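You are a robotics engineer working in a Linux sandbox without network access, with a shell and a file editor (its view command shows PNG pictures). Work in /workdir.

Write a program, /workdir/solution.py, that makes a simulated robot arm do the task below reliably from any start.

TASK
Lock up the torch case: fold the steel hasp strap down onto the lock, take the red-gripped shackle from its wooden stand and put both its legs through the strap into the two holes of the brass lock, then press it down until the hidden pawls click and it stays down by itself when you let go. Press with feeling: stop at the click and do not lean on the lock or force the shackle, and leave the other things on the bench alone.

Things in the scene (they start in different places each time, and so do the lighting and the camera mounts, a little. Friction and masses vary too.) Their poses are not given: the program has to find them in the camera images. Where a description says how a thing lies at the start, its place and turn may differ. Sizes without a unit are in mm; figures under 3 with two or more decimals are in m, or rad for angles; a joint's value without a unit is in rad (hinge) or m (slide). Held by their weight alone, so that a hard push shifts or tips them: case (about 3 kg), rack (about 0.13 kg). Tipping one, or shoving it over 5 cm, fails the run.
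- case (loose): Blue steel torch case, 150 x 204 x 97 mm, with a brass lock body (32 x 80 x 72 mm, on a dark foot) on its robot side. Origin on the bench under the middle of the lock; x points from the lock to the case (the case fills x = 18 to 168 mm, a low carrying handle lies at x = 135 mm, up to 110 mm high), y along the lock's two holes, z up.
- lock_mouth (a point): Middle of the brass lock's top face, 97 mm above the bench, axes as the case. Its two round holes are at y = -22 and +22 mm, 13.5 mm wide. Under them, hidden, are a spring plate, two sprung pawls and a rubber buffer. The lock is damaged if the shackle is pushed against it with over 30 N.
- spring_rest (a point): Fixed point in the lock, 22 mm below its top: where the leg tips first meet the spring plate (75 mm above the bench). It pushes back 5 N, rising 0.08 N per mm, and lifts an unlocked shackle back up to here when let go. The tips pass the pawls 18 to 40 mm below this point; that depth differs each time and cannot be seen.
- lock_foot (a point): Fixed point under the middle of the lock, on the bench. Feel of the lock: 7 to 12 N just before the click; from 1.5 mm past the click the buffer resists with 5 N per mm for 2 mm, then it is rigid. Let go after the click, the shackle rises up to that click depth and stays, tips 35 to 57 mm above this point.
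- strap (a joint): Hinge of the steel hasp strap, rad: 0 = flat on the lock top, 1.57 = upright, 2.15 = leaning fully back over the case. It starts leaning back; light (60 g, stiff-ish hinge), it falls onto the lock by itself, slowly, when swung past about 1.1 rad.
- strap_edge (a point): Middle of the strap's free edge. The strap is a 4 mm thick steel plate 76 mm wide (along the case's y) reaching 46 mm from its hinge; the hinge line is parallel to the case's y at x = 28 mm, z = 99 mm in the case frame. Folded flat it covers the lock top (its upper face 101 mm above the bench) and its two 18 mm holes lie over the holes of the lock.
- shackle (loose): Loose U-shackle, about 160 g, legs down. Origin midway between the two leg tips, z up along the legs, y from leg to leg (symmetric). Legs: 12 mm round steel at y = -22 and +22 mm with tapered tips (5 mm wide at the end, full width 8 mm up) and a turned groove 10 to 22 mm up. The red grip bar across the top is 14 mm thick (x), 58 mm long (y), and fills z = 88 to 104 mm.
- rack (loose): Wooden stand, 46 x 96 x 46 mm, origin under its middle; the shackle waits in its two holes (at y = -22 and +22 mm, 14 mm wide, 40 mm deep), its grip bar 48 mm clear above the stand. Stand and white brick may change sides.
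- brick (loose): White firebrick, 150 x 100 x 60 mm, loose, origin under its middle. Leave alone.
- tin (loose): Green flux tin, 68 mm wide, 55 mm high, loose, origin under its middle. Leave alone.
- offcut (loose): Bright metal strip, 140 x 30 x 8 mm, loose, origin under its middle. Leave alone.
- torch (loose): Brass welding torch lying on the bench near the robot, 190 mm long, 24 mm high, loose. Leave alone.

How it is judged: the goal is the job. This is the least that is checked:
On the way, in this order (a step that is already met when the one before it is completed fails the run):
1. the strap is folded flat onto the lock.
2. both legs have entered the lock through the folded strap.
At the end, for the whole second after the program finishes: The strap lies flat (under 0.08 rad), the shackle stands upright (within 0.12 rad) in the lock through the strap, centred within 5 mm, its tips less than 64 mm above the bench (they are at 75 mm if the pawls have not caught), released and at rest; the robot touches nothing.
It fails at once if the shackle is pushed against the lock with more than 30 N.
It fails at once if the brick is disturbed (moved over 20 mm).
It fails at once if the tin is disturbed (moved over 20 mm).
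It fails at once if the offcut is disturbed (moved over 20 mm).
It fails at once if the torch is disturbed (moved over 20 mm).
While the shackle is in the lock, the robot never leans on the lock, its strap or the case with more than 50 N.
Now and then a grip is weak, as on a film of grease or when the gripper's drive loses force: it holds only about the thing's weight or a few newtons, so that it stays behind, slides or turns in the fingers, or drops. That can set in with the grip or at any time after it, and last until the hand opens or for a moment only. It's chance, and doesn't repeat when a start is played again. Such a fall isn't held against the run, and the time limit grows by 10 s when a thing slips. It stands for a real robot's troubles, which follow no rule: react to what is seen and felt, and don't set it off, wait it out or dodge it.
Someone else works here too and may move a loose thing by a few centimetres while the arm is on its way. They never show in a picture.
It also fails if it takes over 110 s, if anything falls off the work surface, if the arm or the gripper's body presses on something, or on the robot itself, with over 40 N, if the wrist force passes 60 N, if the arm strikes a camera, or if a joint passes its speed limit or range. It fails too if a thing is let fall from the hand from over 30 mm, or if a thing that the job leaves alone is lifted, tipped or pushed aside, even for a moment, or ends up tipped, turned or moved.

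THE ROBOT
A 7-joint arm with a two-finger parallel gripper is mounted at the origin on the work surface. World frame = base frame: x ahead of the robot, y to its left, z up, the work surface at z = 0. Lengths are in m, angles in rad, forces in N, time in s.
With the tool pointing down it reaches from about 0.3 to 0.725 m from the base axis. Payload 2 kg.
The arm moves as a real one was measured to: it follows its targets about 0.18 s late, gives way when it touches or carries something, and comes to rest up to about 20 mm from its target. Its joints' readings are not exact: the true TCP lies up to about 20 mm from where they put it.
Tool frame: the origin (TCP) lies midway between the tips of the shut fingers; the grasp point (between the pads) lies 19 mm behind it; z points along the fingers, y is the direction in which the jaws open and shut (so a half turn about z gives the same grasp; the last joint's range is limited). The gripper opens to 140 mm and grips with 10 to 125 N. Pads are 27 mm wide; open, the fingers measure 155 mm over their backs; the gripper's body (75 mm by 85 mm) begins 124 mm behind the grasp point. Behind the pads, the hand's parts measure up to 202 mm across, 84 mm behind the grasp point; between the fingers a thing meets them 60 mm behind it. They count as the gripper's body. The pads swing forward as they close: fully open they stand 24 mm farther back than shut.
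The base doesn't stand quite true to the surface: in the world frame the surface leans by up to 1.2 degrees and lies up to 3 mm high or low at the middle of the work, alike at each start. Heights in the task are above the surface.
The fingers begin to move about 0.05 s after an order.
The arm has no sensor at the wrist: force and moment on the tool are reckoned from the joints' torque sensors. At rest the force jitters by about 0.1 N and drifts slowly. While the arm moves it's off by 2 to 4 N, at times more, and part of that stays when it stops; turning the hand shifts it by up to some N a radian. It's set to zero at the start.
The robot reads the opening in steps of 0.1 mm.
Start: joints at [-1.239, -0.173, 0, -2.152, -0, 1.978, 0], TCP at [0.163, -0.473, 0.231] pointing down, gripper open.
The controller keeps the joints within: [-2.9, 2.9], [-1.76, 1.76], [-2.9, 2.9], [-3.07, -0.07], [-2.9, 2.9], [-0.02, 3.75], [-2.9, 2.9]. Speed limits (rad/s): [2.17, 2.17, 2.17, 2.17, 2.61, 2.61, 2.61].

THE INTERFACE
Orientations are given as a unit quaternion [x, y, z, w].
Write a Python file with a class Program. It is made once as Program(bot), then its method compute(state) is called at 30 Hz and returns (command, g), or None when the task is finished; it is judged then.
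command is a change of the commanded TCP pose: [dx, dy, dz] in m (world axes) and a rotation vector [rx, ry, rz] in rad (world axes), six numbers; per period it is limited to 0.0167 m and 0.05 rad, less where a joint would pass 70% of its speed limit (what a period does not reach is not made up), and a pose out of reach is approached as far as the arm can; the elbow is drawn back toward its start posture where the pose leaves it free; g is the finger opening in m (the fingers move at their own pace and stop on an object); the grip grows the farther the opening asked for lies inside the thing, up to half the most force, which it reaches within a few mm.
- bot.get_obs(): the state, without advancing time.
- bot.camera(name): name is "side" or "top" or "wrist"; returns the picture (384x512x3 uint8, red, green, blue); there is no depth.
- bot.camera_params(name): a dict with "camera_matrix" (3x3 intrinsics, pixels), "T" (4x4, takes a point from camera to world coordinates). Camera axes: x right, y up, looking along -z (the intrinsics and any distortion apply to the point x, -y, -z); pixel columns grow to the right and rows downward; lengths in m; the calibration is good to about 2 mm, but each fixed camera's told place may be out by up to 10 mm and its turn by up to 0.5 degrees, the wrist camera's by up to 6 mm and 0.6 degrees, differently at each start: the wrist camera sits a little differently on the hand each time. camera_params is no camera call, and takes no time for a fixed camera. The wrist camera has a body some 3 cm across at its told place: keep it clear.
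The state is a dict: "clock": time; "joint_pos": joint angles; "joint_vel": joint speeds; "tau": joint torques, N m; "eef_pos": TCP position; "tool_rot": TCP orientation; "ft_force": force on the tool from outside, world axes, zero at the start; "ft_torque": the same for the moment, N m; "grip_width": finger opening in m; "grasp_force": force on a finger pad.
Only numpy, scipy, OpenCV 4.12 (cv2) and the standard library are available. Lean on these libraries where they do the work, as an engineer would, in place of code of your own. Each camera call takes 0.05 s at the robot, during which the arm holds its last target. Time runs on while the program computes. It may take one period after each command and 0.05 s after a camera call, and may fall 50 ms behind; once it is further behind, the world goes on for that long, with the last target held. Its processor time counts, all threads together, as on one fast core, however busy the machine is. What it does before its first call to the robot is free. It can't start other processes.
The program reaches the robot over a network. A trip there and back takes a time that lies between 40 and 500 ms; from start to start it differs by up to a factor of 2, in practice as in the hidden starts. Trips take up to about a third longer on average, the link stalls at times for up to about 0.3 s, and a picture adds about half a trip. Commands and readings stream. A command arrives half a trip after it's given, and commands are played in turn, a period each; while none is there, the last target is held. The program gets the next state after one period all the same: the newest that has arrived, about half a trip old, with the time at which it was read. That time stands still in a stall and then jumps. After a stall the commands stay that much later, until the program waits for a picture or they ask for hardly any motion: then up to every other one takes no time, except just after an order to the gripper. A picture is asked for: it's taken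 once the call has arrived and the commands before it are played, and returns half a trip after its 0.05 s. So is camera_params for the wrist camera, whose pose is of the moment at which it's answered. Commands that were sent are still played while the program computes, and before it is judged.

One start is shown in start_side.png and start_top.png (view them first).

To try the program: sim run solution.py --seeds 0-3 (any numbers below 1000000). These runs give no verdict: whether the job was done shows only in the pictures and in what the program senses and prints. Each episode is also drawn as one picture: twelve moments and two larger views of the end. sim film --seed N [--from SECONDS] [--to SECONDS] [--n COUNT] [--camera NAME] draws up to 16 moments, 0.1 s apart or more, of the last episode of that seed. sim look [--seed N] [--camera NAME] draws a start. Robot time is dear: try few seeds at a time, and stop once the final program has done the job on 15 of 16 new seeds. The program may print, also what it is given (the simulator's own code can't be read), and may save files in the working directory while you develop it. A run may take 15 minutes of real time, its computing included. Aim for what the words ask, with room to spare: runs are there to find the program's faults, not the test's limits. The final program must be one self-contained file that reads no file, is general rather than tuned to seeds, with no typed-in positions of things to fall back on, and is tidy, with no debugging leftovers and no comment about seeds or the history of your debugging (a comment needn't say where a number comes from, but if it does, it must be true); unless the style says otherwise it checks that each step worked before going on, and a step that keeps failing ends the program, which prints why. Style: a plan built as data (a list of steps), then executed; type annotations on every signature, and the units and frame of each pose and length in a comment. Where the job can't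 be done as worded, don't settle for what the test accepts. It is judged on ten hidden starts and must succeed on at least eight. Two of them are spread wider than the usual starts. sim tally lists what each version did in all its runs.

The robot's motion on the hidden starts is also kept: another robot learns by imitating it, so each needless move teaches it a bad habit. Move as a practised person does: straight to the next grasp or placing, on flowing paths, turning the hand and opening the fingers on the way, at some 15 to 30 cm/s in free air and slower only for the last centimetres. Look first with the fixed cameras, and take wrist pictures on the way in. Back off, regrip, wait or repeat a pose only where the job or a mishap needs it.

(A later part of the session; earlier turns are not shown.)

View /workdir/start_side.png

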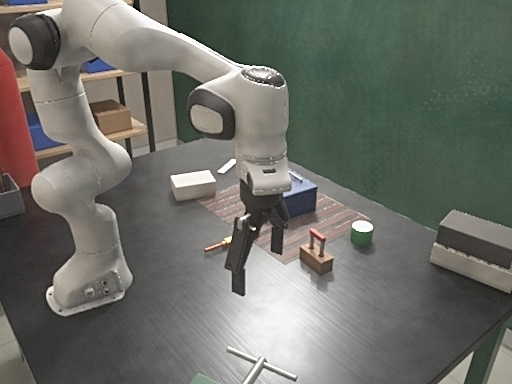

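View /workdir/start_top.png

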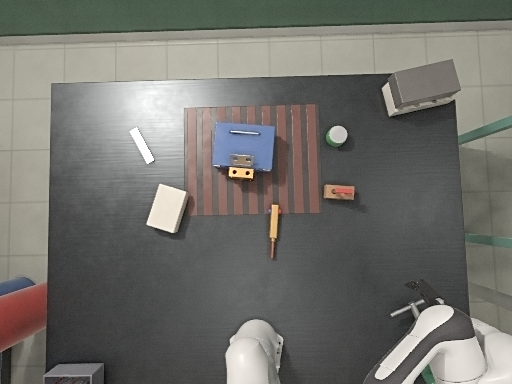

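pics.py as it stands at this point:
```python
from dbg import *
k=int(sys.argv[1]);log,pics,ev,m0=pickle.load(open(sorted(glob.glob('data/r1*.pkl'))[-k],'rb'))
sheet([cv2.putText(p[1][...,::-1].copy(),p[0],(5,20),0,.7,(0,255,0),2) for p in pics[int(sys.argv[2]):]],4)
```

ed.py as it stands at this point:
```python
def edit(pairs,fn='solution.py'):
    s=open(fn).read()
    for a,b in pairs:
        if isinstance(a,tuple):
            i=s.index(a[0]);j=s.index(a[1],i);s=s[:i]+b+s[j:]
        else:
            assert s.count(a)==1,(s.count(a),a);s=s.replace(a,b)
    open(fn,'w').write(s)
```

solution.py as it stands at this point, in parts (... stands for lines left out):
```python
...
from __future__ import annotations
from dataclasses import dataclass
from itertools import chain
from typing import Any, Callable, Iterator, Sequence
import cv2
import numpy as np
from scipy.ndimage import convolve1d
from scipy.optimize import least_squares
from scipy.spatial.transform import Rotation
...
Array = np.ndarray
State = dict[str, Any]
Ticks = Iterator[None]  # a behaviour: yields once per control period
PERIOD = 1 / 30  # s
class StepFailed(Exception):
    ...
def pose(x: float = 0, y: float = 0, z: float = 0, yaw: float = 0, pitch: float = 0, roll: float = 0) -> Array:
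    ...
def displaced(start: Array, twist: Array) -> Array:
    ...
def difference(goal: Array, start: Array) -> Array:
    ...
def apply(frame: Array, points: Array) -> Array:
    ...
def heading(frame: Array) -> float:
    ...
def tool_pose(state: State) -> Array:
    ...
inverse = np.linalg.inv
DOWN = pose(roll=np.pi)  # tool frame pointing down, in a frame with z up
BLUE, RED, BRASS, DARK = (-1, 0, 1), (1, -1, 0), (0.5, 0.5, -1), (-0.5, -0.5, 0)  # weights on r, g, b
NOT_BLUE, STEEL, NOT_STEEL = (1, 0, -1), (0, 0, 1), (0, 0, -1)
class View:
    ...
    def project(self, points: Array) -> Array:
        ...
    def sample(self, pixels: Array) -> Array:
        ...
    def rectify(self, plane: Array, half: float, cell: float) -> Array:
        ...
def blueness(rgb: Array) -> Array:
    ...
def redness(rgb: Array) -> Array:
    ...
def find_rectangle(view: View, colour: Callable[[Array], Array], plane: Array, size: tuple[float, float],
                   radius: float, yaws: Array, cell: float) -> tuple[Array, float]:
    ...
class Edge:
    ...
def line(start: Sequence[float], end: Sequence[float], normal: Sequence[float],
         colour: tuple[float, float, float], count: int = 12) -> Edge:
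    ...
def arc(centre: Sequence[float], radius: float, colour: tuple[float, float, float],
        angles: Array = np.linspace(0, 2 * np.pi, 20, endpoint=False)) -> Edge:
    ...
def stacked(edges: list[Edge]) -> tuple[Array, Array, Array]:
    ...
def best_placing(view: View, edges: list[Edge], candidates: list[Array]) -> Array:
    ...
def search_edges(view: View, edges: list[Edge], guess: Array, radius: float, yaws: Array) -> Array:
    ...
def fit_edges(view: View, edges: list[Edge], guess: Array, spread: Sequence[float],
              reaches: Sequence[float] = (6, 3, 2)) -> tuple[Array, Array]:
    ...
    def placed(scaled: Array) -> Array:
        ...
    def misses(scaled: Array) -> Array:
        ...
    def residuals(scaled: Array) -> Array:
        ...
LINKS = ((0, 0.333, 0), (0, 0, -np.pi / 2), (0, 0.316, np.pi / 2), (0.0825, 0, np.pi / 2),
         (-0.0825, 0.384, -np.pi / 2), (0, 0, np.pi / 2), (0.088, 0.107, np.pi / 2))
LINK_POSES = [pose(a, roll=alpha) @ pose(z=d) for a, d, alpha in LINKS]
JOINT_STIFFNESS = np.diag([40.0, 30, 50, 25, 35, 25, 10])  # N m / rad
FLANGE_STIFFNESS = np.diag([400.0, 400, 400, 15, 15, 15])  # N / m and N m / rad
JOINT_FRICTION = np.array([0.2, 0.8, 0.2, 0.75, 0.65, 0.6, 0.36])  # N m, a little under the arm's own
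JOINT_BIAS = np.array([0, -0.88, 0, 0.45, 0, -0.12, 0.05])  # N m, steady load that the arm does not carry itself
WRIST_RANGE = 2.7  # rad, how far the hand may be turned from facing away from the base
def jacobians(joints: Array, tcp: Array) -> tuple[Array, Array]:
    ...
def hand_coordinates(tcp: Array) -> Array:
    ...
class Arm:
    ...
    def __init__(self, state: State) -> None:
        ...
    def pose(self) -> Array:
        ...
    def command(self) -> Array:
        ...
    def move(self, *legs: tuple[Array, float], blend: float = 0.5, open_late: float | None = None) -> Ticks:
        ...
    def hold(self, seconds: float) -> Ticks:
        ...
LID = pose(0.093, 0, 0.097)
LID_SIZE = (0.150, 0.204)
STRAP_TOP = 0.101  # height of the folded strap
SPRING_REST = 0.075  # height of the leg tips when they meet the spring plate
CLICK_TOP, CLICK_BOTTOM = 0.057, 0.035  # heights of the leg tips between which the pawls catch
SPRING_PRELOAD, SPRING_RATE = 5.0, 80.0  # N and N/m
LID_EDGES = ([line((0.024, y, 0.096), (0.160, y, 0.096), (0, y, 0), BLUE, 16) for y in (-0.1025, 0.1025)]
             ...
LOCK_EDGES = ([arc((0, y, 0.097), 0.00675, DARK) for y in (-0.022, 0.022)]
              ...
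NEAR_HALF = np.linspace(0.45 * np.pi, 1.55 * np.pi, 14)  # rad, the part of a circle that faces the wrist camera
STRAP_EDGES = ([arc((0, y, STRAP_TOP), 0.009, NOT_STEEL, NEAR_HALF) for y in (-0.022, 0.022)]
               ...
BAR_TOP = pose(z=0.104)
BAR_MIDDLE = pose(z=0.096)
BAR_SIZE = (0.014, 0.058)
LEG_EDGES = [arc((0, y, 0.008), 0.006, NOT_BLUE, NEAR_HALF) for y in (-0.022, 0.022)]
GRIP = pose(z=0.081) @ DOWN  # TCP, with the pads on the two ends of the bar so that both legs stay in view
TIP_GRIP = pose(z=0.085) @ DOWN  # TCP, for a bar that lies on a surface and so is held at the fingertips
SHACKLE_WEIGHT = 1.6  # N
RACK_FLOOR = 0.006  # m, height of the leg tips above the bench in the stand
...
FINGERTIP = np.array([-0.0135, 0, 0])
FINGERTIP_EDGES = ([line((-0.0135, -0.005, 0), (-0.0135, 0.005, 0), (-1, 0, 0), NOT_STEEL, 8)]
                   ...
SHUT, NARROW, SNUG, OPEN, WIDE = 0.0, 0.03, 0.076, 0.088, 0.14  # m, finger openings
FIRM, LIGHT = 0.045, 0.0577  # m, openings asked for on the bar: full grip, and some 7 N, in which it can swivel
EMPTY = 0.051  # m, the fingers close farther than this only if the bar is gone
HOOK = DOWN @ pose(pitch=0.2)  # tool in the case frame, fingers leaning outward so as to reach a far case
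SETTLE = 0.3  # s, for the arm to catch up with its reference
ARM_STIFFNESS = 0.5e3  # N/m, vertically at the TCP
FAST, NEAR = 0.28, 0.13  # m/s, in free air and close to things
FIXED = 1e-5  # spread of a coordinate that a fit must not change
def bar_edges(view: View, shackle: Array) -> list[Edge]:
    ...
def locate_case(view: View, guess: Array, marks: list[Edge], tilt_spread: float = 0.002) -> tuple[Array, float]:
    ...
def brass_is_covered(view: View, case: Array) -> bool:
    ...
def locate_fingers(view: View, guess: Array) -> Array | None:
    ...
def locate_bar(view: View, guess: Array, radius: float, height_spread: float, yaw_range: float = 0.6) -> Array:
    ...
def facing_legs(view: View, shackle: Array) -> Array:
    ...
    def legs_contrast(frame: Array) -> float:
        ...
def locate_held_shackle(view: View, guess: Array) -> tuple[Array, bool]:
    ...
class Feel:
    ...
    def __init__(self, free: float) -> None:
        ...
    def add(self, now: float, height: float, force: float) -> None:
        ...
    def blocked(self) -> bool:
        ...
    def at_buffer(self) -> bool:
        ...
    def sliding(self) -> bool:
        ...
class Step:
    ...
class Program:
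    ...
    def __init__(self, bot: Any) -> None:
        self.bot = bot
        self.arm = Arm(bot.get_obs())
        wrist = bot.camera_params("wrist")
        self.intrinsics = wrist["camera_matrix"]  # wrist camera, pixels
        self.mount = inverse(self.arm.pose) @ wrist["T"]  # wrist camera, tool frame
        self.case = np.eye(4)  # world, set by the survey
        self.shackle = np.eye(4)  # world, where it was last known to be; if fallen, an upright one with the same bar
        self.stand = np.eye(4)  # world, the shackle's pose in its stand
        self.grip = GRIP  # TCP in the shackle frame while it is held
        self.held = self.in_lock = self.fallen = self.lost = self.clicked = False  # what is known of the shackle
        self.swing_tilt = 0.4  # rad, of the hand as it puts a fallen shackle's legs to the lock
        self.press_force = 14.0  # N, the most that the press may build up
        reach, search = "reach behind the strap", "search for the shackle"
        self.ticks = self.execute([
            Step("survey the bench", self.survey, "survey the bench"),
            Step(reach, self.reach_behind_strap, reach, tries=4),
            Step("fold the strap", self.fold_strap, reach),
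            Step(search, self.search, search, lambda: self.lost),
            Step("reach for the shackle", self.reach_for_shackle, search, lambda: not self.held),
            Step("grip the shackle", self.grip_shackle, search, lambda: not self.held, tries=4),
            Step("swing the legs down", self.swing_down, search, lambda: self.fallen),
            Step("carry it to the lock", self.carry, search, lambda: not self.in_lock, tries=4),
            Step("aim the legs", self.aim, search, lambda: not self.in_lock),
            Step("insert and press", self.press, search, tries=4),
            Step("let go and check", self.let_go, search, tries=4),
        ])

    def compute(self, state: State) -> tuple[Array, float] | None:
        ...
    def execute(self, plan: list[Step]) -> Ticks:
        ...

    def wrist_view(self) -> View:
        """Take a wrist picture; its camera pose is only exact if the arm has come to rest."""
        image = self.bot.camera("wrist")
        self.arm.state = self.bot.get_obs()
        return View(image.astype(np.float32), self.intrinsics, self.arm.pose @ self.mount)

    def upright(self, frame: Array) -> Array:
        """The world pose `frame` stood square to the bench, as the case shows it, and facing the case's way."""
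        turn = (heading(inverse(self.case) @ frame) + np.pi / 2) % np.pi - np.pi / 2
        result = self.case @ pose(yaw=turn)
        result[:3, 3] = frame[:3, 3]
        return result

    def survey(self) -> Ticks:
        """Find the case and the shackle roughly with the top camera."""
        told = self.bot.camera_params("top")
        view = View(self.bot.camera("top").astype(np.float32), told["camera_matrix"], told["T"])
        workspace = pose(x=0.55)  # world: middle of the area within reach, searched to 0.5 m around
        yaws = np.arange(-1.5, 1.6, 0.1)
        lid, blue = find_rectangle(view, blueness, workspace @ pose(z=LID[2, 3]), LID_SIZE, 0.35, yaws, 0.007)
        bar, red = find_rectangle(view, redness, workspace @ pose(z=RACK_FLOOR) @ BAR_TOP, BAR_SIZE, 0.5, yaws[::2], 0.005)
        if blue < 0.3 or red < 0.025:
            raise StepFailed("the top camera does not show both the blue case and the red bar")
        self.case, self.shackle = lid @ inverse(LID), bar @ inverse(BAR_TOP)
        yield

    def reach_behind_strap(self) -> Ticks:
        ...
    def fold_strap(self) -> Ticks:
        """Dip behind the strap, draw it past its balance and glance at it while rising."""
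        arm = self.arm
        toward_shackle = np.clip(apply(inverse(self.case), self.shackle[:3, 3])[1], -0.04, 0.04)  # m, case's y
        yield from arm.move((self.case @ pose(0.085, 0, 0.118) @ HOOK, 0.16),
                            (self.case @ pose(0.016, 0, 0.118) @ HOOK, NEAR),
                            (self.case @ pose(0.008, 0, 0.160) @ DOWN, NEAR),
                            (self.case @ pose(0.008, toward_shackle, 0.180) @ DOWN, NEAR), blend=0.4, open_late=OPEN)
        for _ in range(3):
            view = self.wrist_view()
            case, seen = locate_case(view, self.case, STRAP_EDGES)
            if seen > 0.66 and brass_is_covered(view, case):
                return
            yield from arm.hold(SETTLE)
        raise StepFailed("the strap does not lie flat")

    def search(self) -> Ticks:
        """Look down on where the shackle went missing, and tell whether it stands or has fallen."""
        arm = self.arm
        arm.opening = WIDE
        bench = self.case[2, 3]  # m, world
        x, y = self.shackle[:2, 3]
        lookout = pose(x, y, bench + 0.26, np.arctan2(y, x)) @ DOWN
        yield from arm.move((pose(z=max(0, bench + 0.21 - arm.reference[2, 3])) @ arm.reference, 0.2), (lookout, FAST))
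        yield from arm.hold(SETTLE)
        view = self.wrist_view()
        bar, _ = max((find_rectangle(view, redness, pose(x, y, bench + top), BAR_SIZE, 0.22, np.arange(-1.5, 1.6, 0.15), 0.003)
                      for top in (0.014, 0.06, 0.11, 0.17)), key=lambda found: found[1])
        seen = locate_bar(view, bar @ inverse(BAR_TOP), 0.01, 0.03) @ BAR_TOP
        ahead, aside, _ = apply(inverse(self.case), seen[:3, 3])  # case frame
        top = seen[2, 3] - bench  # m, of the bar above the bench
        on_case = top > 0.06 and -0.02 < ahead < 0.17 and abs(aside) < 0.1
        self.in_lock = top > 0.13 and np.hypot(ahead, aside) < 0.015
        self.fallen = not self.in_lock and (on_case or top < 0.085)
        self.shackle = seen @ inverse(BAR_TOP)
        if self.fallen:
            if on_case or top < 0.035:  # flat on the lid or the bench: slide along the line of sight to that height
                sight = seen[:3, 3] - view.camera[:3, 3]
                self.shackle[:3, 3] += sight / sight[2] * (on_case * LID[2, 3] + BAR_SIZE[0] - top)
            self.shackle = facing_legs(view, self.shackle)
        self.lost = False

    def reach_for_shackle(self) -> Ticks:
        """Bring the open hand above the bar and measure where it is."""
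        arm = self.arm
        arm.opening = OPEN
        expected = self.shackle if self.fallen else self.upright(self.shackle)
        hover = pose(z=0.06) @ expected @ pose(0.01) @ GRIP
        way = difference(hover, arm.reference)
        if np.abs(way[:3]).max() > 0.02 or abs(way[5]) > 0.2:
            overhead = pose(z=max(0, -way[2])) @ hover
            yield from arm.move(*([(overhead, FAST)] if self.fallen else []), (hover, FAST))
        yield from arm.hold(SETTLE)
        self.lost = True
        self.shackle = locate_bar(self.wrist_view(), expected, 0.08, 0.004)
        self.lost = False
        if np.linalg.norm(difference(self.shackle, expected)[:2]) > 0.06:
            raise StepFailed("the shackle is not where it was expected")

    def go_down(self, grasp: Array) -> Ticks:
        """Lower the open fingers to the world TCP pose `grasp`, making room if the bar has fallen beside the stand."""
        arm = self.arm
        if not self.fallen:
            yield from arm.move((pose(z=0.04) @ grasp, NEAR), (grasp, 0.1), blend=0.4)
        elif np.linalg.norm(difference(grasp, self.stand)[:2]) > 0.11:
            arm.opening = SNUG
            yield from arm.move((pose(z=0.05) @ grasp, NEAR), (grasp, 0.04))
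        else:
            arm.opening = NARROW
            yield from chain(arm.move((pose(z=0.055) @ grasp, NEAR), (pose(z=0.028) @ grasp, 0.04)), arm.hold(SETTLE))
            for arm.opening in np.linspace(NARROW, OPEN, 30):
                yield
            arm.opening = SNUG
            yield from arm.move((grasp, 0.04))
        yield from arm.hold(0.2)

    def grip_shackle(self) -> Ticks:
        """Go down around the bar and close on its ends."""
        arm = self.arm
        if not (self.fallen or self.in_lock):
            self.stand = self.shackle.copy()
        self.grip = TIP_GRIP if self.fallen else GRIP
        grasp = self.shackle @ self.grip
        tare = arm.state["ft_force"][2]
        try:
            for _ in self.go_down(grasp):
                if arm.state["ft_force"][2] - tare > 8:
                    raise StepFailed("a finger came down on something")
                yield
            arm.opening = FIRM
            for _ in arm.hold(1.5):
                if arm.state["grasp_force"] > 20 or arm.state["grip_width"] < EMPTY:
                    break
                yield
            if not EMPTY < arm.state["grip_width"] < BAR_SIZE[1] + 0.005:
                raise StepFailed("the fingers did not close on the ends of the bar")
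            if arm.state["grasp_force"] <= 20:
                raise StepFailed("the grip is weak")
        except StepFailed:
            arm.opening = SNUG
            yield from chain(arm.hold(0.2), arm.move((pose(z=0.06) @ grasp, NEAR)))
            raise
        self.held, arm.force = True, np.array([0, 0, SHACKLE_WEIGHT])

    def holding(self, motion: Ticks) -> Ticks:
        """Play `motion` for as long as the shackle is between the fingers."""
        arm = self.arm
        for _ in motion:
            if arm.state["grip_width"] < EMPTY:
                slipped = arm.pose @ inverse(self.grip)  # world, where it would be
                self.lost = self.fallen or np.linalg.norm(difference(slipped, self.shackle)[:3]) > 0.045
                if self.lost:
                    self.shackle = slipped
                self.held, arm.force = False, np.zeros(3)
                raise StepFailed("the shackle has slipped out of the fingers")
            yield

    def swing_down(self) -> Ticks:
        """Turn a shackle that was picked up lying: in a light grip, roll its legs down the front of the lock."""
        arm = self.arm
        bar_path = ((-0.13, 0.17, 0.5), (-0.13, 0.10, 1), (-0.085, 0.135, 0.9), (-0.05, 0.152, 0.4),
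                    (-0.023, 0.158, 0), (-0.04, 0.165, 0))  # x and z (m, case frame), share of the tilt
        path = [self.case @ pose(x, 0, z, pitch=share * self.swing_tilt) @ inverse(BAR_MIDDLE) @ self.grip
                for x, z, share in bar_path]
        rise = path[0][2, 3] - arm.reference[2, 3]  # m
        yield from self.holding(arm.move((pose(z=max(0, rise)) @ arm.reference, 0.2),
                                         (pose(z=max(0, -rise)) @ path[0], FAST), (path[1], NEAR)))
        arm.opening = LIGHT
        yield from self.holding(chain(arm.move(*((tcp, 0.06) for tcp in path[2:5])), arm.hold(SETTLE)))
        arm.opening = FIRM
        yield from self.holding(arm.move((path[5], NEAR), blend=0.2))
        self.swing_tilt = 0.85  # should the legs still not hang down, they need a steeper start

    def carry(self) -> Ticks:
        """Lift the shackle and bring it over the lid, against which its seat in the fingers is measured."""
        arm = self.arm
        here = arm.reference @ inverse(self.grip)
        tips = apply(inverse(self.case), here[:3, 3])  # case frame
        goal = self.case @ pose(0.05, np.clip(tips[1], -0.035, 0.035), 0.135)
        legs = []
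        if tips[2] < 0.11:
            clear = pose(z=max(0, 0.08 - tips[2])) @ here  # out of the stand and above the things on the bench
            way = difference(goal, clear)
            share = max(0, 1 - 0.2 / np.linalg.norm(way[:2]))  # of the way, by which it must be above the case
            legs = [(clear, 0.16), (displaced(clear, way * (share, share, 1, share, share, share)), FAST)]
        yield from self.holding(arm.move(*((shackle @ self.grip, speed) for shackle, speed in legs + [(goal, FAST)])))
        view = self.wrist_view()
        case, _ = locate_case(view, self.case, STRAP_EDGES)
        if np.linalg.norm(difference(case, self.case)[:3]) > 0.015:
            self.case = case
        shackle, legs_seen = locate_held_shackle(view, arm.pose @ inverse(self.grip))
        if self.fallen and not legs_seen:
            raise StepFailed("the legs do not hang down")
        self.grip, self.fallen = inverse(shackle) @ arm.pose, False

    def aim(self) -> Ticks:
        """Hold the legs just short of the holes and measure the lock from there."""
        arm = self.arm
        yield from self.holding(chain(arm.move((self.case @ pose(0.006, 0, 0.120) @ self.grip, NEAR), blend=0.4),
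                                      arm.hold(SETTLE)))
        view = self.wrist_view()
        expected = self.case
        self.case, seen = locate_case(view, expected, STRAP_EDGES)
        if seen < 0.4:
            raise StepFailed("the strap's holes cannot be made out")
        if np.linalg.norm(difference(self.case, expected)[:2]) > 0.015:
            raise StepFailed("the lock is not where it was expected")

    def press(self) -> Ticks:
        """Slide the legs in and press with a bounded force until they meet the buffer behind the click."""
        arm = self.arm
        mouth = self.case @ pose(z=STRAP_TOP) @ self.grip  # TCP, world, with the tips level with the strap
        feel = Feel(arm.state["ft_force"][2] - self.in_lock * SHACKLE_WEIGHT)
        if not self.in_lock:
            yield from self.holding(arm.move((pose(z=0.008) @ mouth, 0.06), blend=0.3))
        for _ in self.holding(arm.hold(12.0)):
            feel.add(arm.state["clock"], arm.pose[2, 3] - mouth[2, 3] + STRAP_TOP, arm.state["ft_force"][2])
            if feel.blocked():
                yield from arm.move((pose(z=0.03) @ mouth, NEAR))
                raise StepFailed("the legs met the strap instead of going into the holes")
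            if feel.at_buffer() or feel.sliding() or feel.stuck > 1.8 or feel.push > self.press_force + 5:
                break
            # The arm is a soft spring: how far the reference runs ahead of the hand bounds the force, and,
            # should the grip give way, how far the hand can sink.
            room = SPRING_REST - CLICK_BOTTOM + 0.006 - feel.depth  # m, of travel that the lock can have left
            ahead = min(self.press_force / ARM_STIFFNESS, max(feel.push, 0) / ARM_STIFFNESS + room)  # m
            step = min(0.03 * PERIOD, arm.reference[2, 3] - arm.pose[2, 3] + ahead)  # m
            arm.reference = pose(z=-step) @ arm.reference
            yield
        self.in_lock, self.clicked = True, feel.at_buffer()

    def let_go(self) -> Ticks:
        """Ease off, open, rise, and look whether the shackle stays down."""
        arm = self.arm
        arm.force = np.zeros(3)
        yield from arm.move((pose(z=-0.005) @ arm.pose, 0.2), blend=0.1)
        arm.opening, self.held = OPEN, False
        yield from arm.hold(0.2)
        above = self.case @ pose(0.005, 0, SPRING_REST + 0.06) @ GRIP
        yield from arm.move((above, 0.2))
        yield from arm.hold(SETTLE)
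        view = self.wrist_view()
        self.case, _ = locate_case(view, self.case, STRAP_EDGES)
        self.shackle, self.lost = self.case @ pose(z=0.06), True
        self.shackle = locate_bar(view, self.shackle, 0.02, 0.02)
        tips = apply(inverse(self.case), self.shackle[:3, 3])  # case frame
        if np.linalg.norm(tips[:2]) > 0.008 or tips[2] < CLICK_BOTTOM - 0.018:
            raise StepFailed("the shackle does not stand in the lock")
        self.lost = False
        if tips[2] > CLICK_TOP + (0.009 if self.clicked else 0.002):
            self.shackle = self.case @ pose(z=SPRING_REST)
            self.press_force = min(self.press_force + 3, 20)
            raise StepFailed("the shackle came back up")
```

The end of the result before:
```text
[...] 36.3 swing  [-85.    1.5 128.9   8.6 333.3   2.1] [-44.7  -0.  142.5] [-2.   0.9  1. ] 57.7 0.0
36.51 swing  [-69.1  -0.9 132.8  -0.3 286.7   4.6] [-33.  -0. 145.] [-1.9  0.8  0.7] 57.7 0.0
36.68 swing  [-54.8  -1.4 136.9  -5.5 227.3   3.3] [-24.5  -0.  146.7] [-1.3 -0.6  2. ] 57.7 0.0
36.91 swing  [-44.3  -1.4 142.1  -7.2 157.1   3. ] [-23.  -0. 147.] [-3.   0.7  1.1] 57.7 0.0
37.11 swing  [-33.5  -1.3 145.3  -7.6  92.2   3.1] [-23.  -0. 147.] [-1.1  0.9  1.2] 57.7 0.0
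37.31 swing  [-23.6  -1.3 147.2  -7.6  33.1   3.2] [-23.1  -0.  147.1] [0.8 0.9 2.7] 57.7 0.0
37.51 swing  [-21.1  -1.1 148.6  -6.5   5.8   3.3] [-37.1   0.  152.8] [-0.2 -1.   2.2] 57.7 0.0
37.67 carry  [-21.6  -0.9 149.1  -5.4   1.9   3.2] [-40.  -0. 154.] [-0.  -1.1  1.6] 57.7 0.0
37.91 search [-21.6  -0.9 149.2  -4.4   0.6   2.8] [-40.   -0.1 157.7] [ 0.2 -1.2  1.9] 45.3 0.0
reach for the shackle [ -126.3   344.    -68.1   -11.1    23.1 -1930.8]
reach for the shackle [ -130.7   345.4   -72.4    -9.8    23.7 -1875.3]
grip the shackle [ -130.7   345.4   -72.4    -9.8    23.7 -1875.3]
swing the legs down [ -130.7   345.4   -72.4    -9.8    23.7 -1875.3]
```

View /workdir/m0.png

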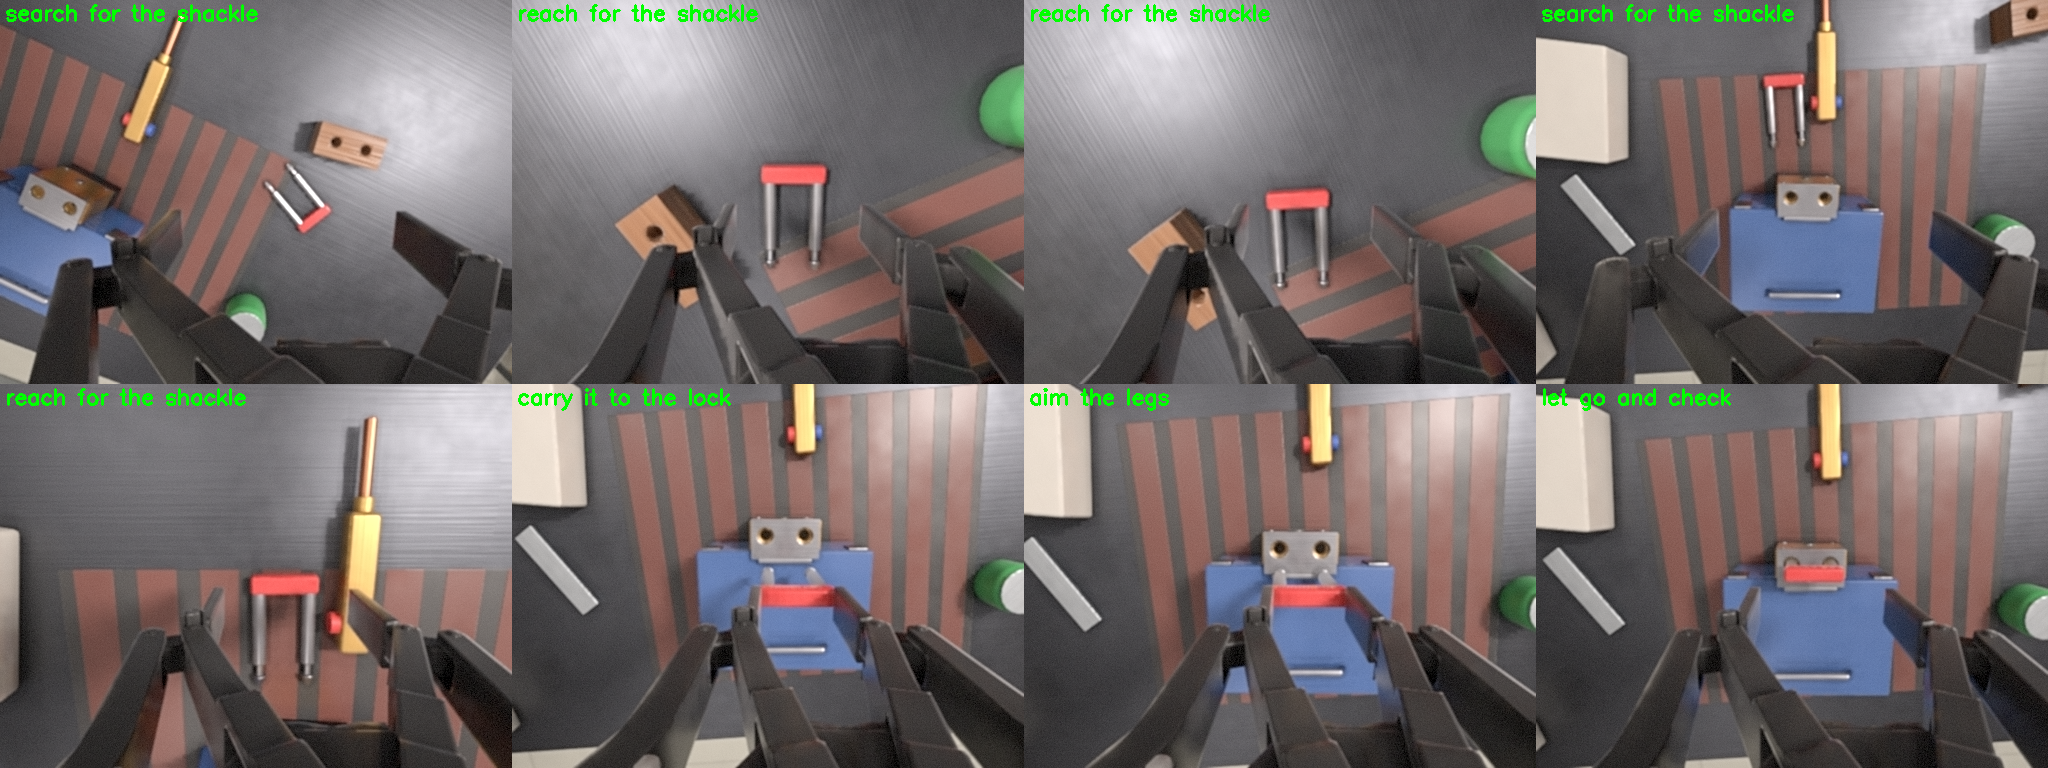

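```bash
cd /workdir; python3 pics.py 4 5; python3 -c "
import cv2;m=cv2.imread('m0.png');cv2.imwrite('m0.png',cv2.resize(m,None,fx=.8,fy=.8))"
```

View /workdir/m0.png

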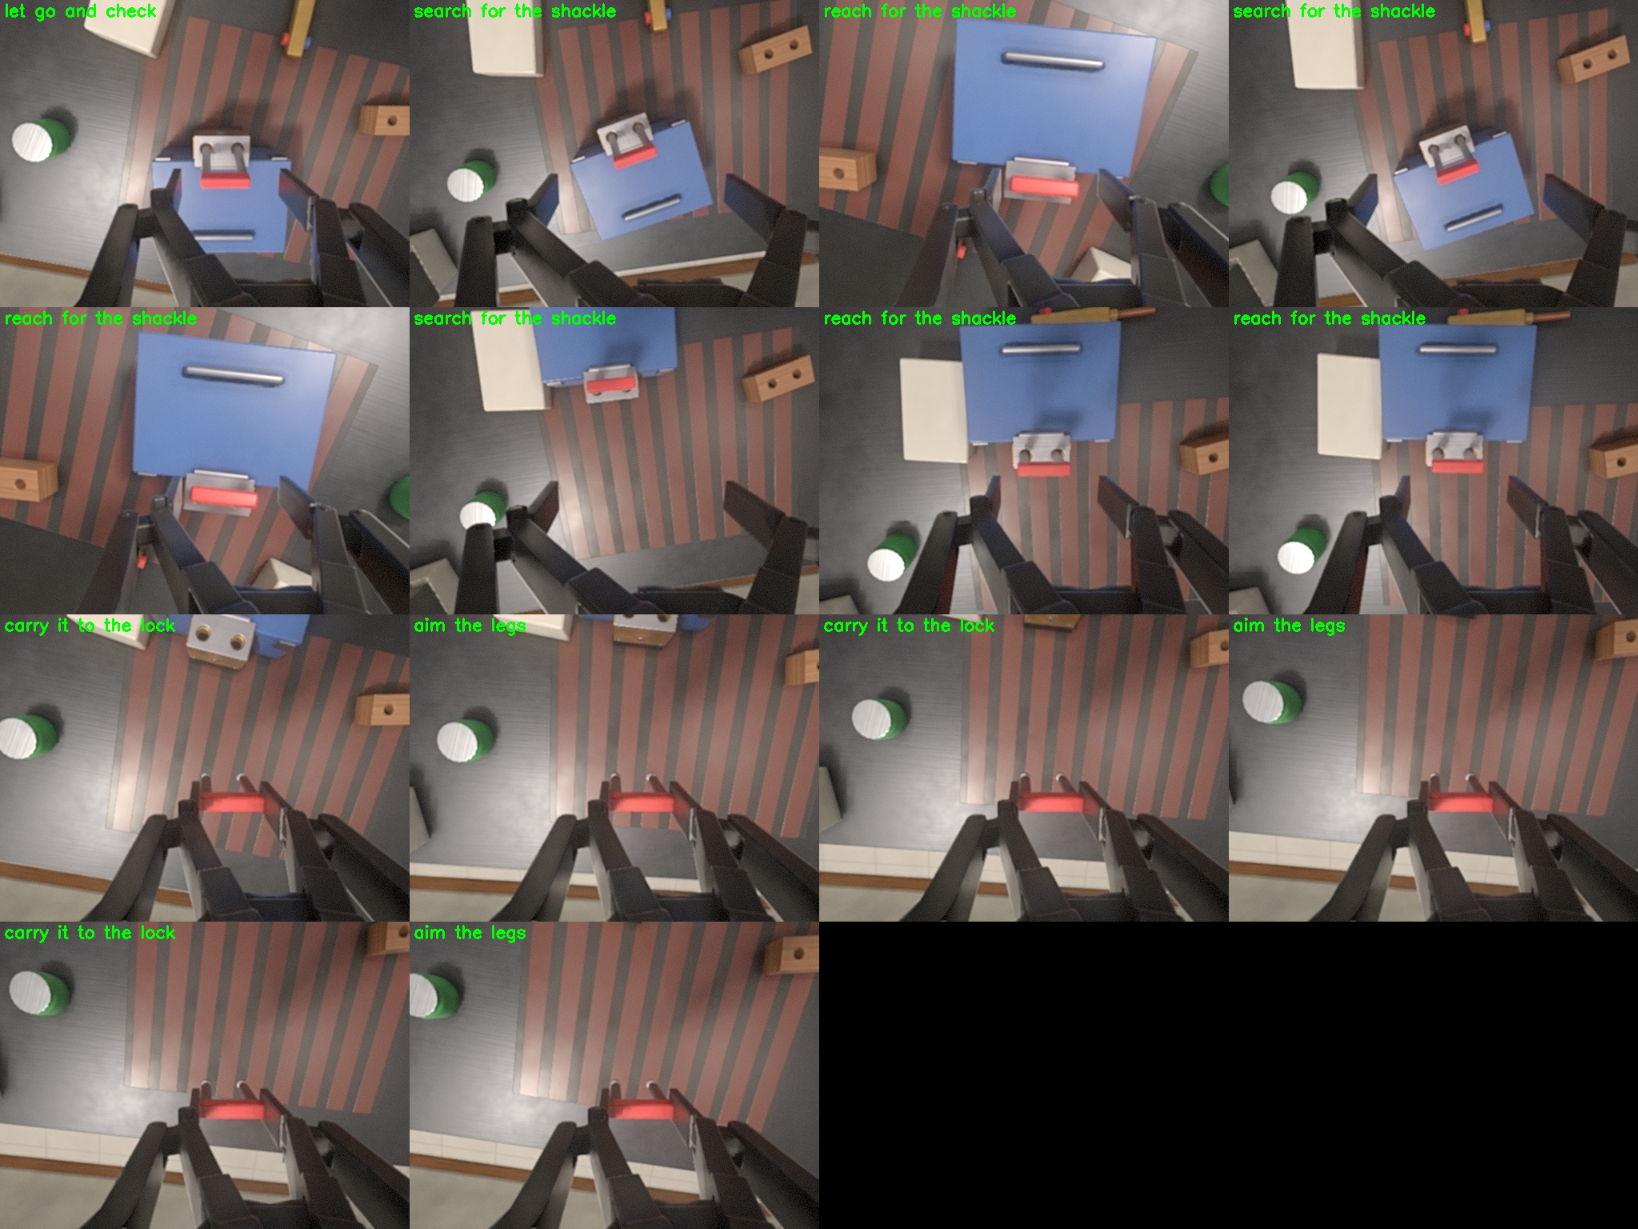

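```bash
cd /workdir; python3 - <<'E'
from ed import edit
edit([
(("    def upright(","    def survey"),'''    def upright(self, shackle: Array) -> Array:
        """The world pose `shackle` turned about its bar to stand square to the bench and face the case's way."""
        turn = (heading(inverse(self.case) @ shackle) + np.pi / 2) % np.pi - np.pi / 2
        bar = self.case @ pose(yaw=turn)
        bar[:3, 3] = (shackle @ BAR_MIDDLE)[:3, 3]
        return bar @ inverse(BAR_MIDDLE)

    def stands_in_lock(self, shackle: Array) -> bool:
        """Whether the bar of the world pose `shackle` is where it can be with the legs in the lock, upright or leaning."""
        bar = inverse(self.case) @ shackle @ BAR_TOP  # case frame
        return bool(abs(bar[0, 3]) < 0.045 and abs(bar[1, 3]) < 0.012 and bar[2, 3] > 0.128 and abs(bar[1, 0]) < 0.2)

'''),
(("        seen = locate_bar(view, bar","        self.lost = False\n\n    def reach_for"),'''        self.shackle = locate_bar(view, bar @ inverse(BAR_TOP), 0.01, 0.03)
        middle = (self.shackle @ BAR_TOP)[:3, 3]  # world
        top = middle[2] - bench  # m, of the bar above the bench
        ahead, aside, _ = apply(inverse(self.case), middle)  # case frame
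        on_case = top > 0.08 and -0.06 < ahead < 0.2 and abs(aside) < 0.13
        in_stand = top > 0.085 and np.linalg.norm(difference(self.shackle, self.stand)[:2]) < (0.02 if on_case else 0.1)
        self.in_lock = self.stands_in_lock(self.shackle)
        self.fallen = not (self.in_lock or in_stand)
        if self.fallen:
            if on_case or top < 0.035:  # flat on the lid or the bench: slide along the line of sight to that height
                sight = middle - view.camera[:3, 3]
                self.shackle[:3, 3] += sight / sight[2] * (on_case * LID[2, 3] + BAR_SIZE[0] - top)
            self.shackle = facing_legs(view, self.shackle)
'''),
("        self.case, self.shackle = lid @ inverse(LID), bar @ inverse(BAR_TOP)\n","        self.case, self.shackle, self.stand = lid @ inverse(LID), bar @ inverse(BAR_TOP), bar @ inverse(BAR_TOP)\n"),
(("    def go_down","    def holding"),'''    def go_down(self, grasp: Array) -> Ticks:
        """Lower the open fingers to the world TCP pose `grasp`; round a fallen bar, on until they rest on the surface."""
        arm = self.arm
        if not self.fallen:
            yield from arm.move((pose(z=0.04) @ grasp, NEAR), (grasp, 0.1), blend=0.4)
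        else:
            arm.opening = SNUG
            if np.linalg.norm(difference(grasp, self.stand)[:2]) < 0.11:  # enter narrow and ease the stand aside
                arm.opening = NARROW
                yield from chain(arm.move((pose(z=0.055) @ grasp, NEAR), (pose(z=0.026) @ grasp, 0.04)), arm.hold(SETTLE))
                for opening in np.linspace(NARROW, OPEN, 30):
                    arm.opening = opening
                    yield
                arm.opening = SNUG
            else:
                yield from arm.move((pose(z=0.05) @ grasp, NEAR), blend=0.3)
            yield from arm.move((pose(z=-0.012) @ grasp, 0.04))
        yield from arm.hold(0.2)

    def grip_shackle(self) -> Ticks:
        """Go down around the bar and close on its ends."""
        arm = self.arm
        if self.in_lock:  # unlatched, it may lean: its legs run from the bar through the lock's mouth
            ahead, _, height = apply(inverse(self.case), (self.shackle @ BAR_MIDDLE)[:3, 3])  # case frame
            lean = np.arctan2(ahead, height - LID[2, 3])  # rad
            self.shackle = self.case @ pose(ahead, 0, height, pitch=lean) @ inverse(BAR_MIDDLE)
        elif not self.fallen:
            self.stand = self.shackle.copy()
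        self.grip = TIP_GRIP if self.fallen else GRIP
        grasp = self.shackle @ self.grip
        tare = arm.state["ft_force"][2]
        try:
            for _ in self.go_down(grasp):
                if arm.state["ft_force"][2] - tare > 8 and arm.pose[2, 3] > grasp[2, 3] + 0.012:
                    raise StepFailed("a finger came down on something")
                yield
            arm.opening = FIRM
            for _ in arm.hold(1.5):
                if arm.state["grasp_force"] > 20 or arm.state["grip_width"] < EMPTY:
                    break
                yield
            if not EMPTY < arm.state["grip_width"] < BAR_SIZE[1] + 0.005:
                raise StepFailed("the fingers did not close on the ends of the bar")
            if arm.state["grasp_force"] <= 20:
                raise StepFailed("the grip is weak")
        except StepFailed:
            arm.opening = SNUG
            yield from chain(arm.hold(0.2), arm.move((pose(z=0.06) @ grasp, NEAR)))
            raise
        self.held, arm.force = True, np.array([0, 0, SHACKLE_WEIGHT])

'''),
(("    def swing_down","    def swing_down"),'''    def draw_out(self) -> Ticks:
        """Draw a shackle that has not latched out of the lock, gently enough to find out if it has after all."""
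        arm = self.arm
        start = arm.reference
        yield from self.holding(chain(arm.move((start @ pose(z=-0.025), 0.05)), arm.hold(1.0)))
        self.in_lock = self.clicked = bool(arm.pose[2, 3] - start[2, 3] < 0.008)
        if not self.in_lock:
            yield from self.holding(arm.move((start @ pose(z=-0.045), NEAR), blend=0.3))

'''),
('''            Step("swing the legs''','''            Step("draw it out of the lock", self.draw_out, search, lambda: self.in_lock),
            Step("swing the legs'''),
('self.press, search, tries=4)','self.press, search, lambda: not self.in_lock, tries=4)'),
('''        case, _ = locate_case(view, self.case, STRAP_EDGES)
        if np.linalg.norm(difference(case, self.case)[:3]) > 0.015:
            self.case = case
''','''        case, seen = locate_case(view, self.case, STRAP_EDGES)
        if seen < 0.55:
            raise StepFailed("the folded strap cannot be made out")
        if np.linalg.norm(difference(case, self.case)[:3]) > 0.015:
            self.case = case
'''),
('''        expected = self.case
        self.case, seen = locate_case(view, expected, STRAP_EDGES)
        if seen < 0.4:
            raise StepFailed("the strap's holes cannot be made out")
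        if np.linalg.norm(difference(self.case, expected)[:2]) > 0.015:
''','''        case, seen = locate_case(view, self.case, STRAP_EDGES)
        if seen < 0.55:
            raise StepFailed("the strap's holes cannot be made out")
        shift, self.case = np.linalg.norm(difference(case, self.case)[:2]), case
        if shift > 0.015:
'''),
('''        feel = Feel(arm.state["ft_force"][2] - self.in_lock * SHACKLE_WEIGHT)
        if not self.in_lock:
            yield from''','''        feel = Feel(arm.state["ft_force"][2])
        yield from'''),
("        self.in_lock, self.clicked = True, feel.at_buffer()\n","        self.in_lock, self.clicked = True, feel.at_buffer()\n        if feel.stuck > 1.8:\n            self.press_force = min(self.press_force + 3, 20)\n"),
(("        self.case, _ = locate_case(view, self.case, STRAP_EDGES)\n        self.shackle, self.lost",'            raise StepFailed("the shackle came back up")'),'''        case, seen = locate_case(view, self.case, STRAP_EDGES)
        if seen > 0.55:
            self.case = case
        self.shackle, self.lost = self.case @ pose(z=CLICK_TOP), True
        self.shackle = locate_bar(view, self.shackle, 0.04, 0.02)
        if not self.stands_in_lock(self.shackle):
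            raise StepFailed("the shackle does not stand in the lock")
        self.lost = False
        tips = apply(inverse(self.case), self.shackle[:3, 3])  # case frame
        if not self.clicked:
            raise StepFailed("no click was felt")
        if tips[2] > (CLICK_TOP + SPRING_REST) / 2 or np.linalg.norm(tips[:2]) > 0.008:
'''),
])
E
go(){ (cat solution.py dev_tail.py inj_tail.py; echo "FAULT=$1") > dev$2.py; sim run dev$2.py --seeds $2 | grep -v drawn; }
go "('insert and press',.8,.05802,20)" 14; go "('insert and press',1.8,.05796,20)" 7; go "('aim the legs',0,.062,.2)" 16; python3 rep.py 3
```

View /workdir/m0.png

```text
seed 14: ran (37.08 s, 0.35 s of it while the program computed)
  peaks (forces smoothed over 0.04 s; joint_speed as a share of its limit): {'wrist_N': 12.7, 'joint_speed': 0.42}
  printed:
    20.8 s: 'let go and check' failed: no click was felt
    35.5 s: the case is locked.
    /workdir/data/r1799219849910.pkl
1 run
seed 7: ran (38.47 s, 0.46 s of it while the program computed)
  peaks (forces smoothed over 0.04 s; joint_speed as a share of its limit): {'wrist_N': 14.1, 'joint_speed': 0.45}
  printed:
    22.3 s: 'let go and check' failed: no click was felt
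    36.9 s: the case is locked.
    /workdir/data/r1799219916147.pkl
1 run
seed 16: ran (48.79 s, 0.59 s of it while the program computed)
  peaks (forces smoothed over 0.04 s; joint_speed as a share of its limit): {'wrist_N': 17.06, 'joint_speed': 0.43}; upsets: ['case was moved 20 mm at 2.9 s']
  printed:
    4.3 s: 'reach behind the strap' failed: the fingertips cannot be made out against the lid
    15.9 s: 'aim the legs' failed: the shackle has slipped out of the fingers
    38.6 s: 'aim the legs' failed: the lock is not where it was expected
    47.3 s: the case is locked.
    /workdir/data/r1799220022408.pkl
1 run
data/r1799219849910.pkl [0.7, 4.5, 7.0, 9.4, 11.2, 13.8, 15.5, 18.5, 21.6, 23.3, 25.9, 27.1, 28.6, 33.3, 35.5]
  mount [-4.5  1.1] top err [ 12.7 -33.6   6.6] bar err [ 116.7 -311.    76.1]
  case [ 631.9 -109.     6.6  -38.5    7.3  198. ] vs P1 [-0.8 -0.8 -0.  -0.6  0.1 -4. ] inhand [  1.2   1.9   1.4   0.6 -20.4  -6.4]
  tip@103 [  8.8  -0.5 102.8   1.2 -23.5  -4.4] @82 [  5.8   2.6  81.5   4.6 -28.7  -2.8] spring z 67.6 end z 35.6 F 10.5 Fmax 12.5
  final [ 2.2  0.4 33.1  0.  -0.  13. ]
data/r1799219916147.pkl [0.7, 4.9, 7.5, 10.1, 12.1, 15.1, 16.9, 20.0, 23.2, 25.0, 27.5, 28.8, 30.5, 34.5, 36.9]
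  mount [-3.4 -1.5] top err [18.9 -6.6  4. ] bar err [233.3 252.8  71.7]
  case [ 650.3   67.7    6.3  -27.4  -10.8 -180. ] vs P1 [ -1.3   1.8   2.3   0.1  -0.2 -20.1] inhand [  0.3   1.    4.    0.1 -32.    2.8]
  tip@103 [ -1.1  -1.1 102.3  -1.3   5.7   6.4] @82 [-3.1  0.8 81.3 -1.   2.9  5.6] spring z 72.1 end z 42.1 F 11.6 Fmax 15.3
  final [ 2.1  0.3 39.9  0.  -0.   0.5]
data/r1799220022408.pkl [0.6, 5.8, 8.3, 10.8, 12.6, 15.3, 17.5, 22.4, 27.2, 35.3, 37.0, 39.9, 41.7, 45.1, 47.3]
  mount [-6.3 -0.3] top err [ 32.6 -10.    6.2] bar err [ 26.8  59.1 -85. ]
  case [ 609.5  -59.4    7.3  -28.8  -11.9 -106.6] vs P1 [ 0.7 -2.7  1.  -1.   0.7 -1.6] inhand [  4.2  -0.4  -3.6   0.1 -91.7   0.5]
  tip@103 [  1.4   0.2 102.3   1.    3.3  -0.3] @82 [-1.2  0.7 81.5  1.5  0.7  0.4] spring z 77.5 end z 55.9 F 10.1 Fmax 14.7
  final [ 0.8 -0.5 58.1  0.  -0.   8.5]
```

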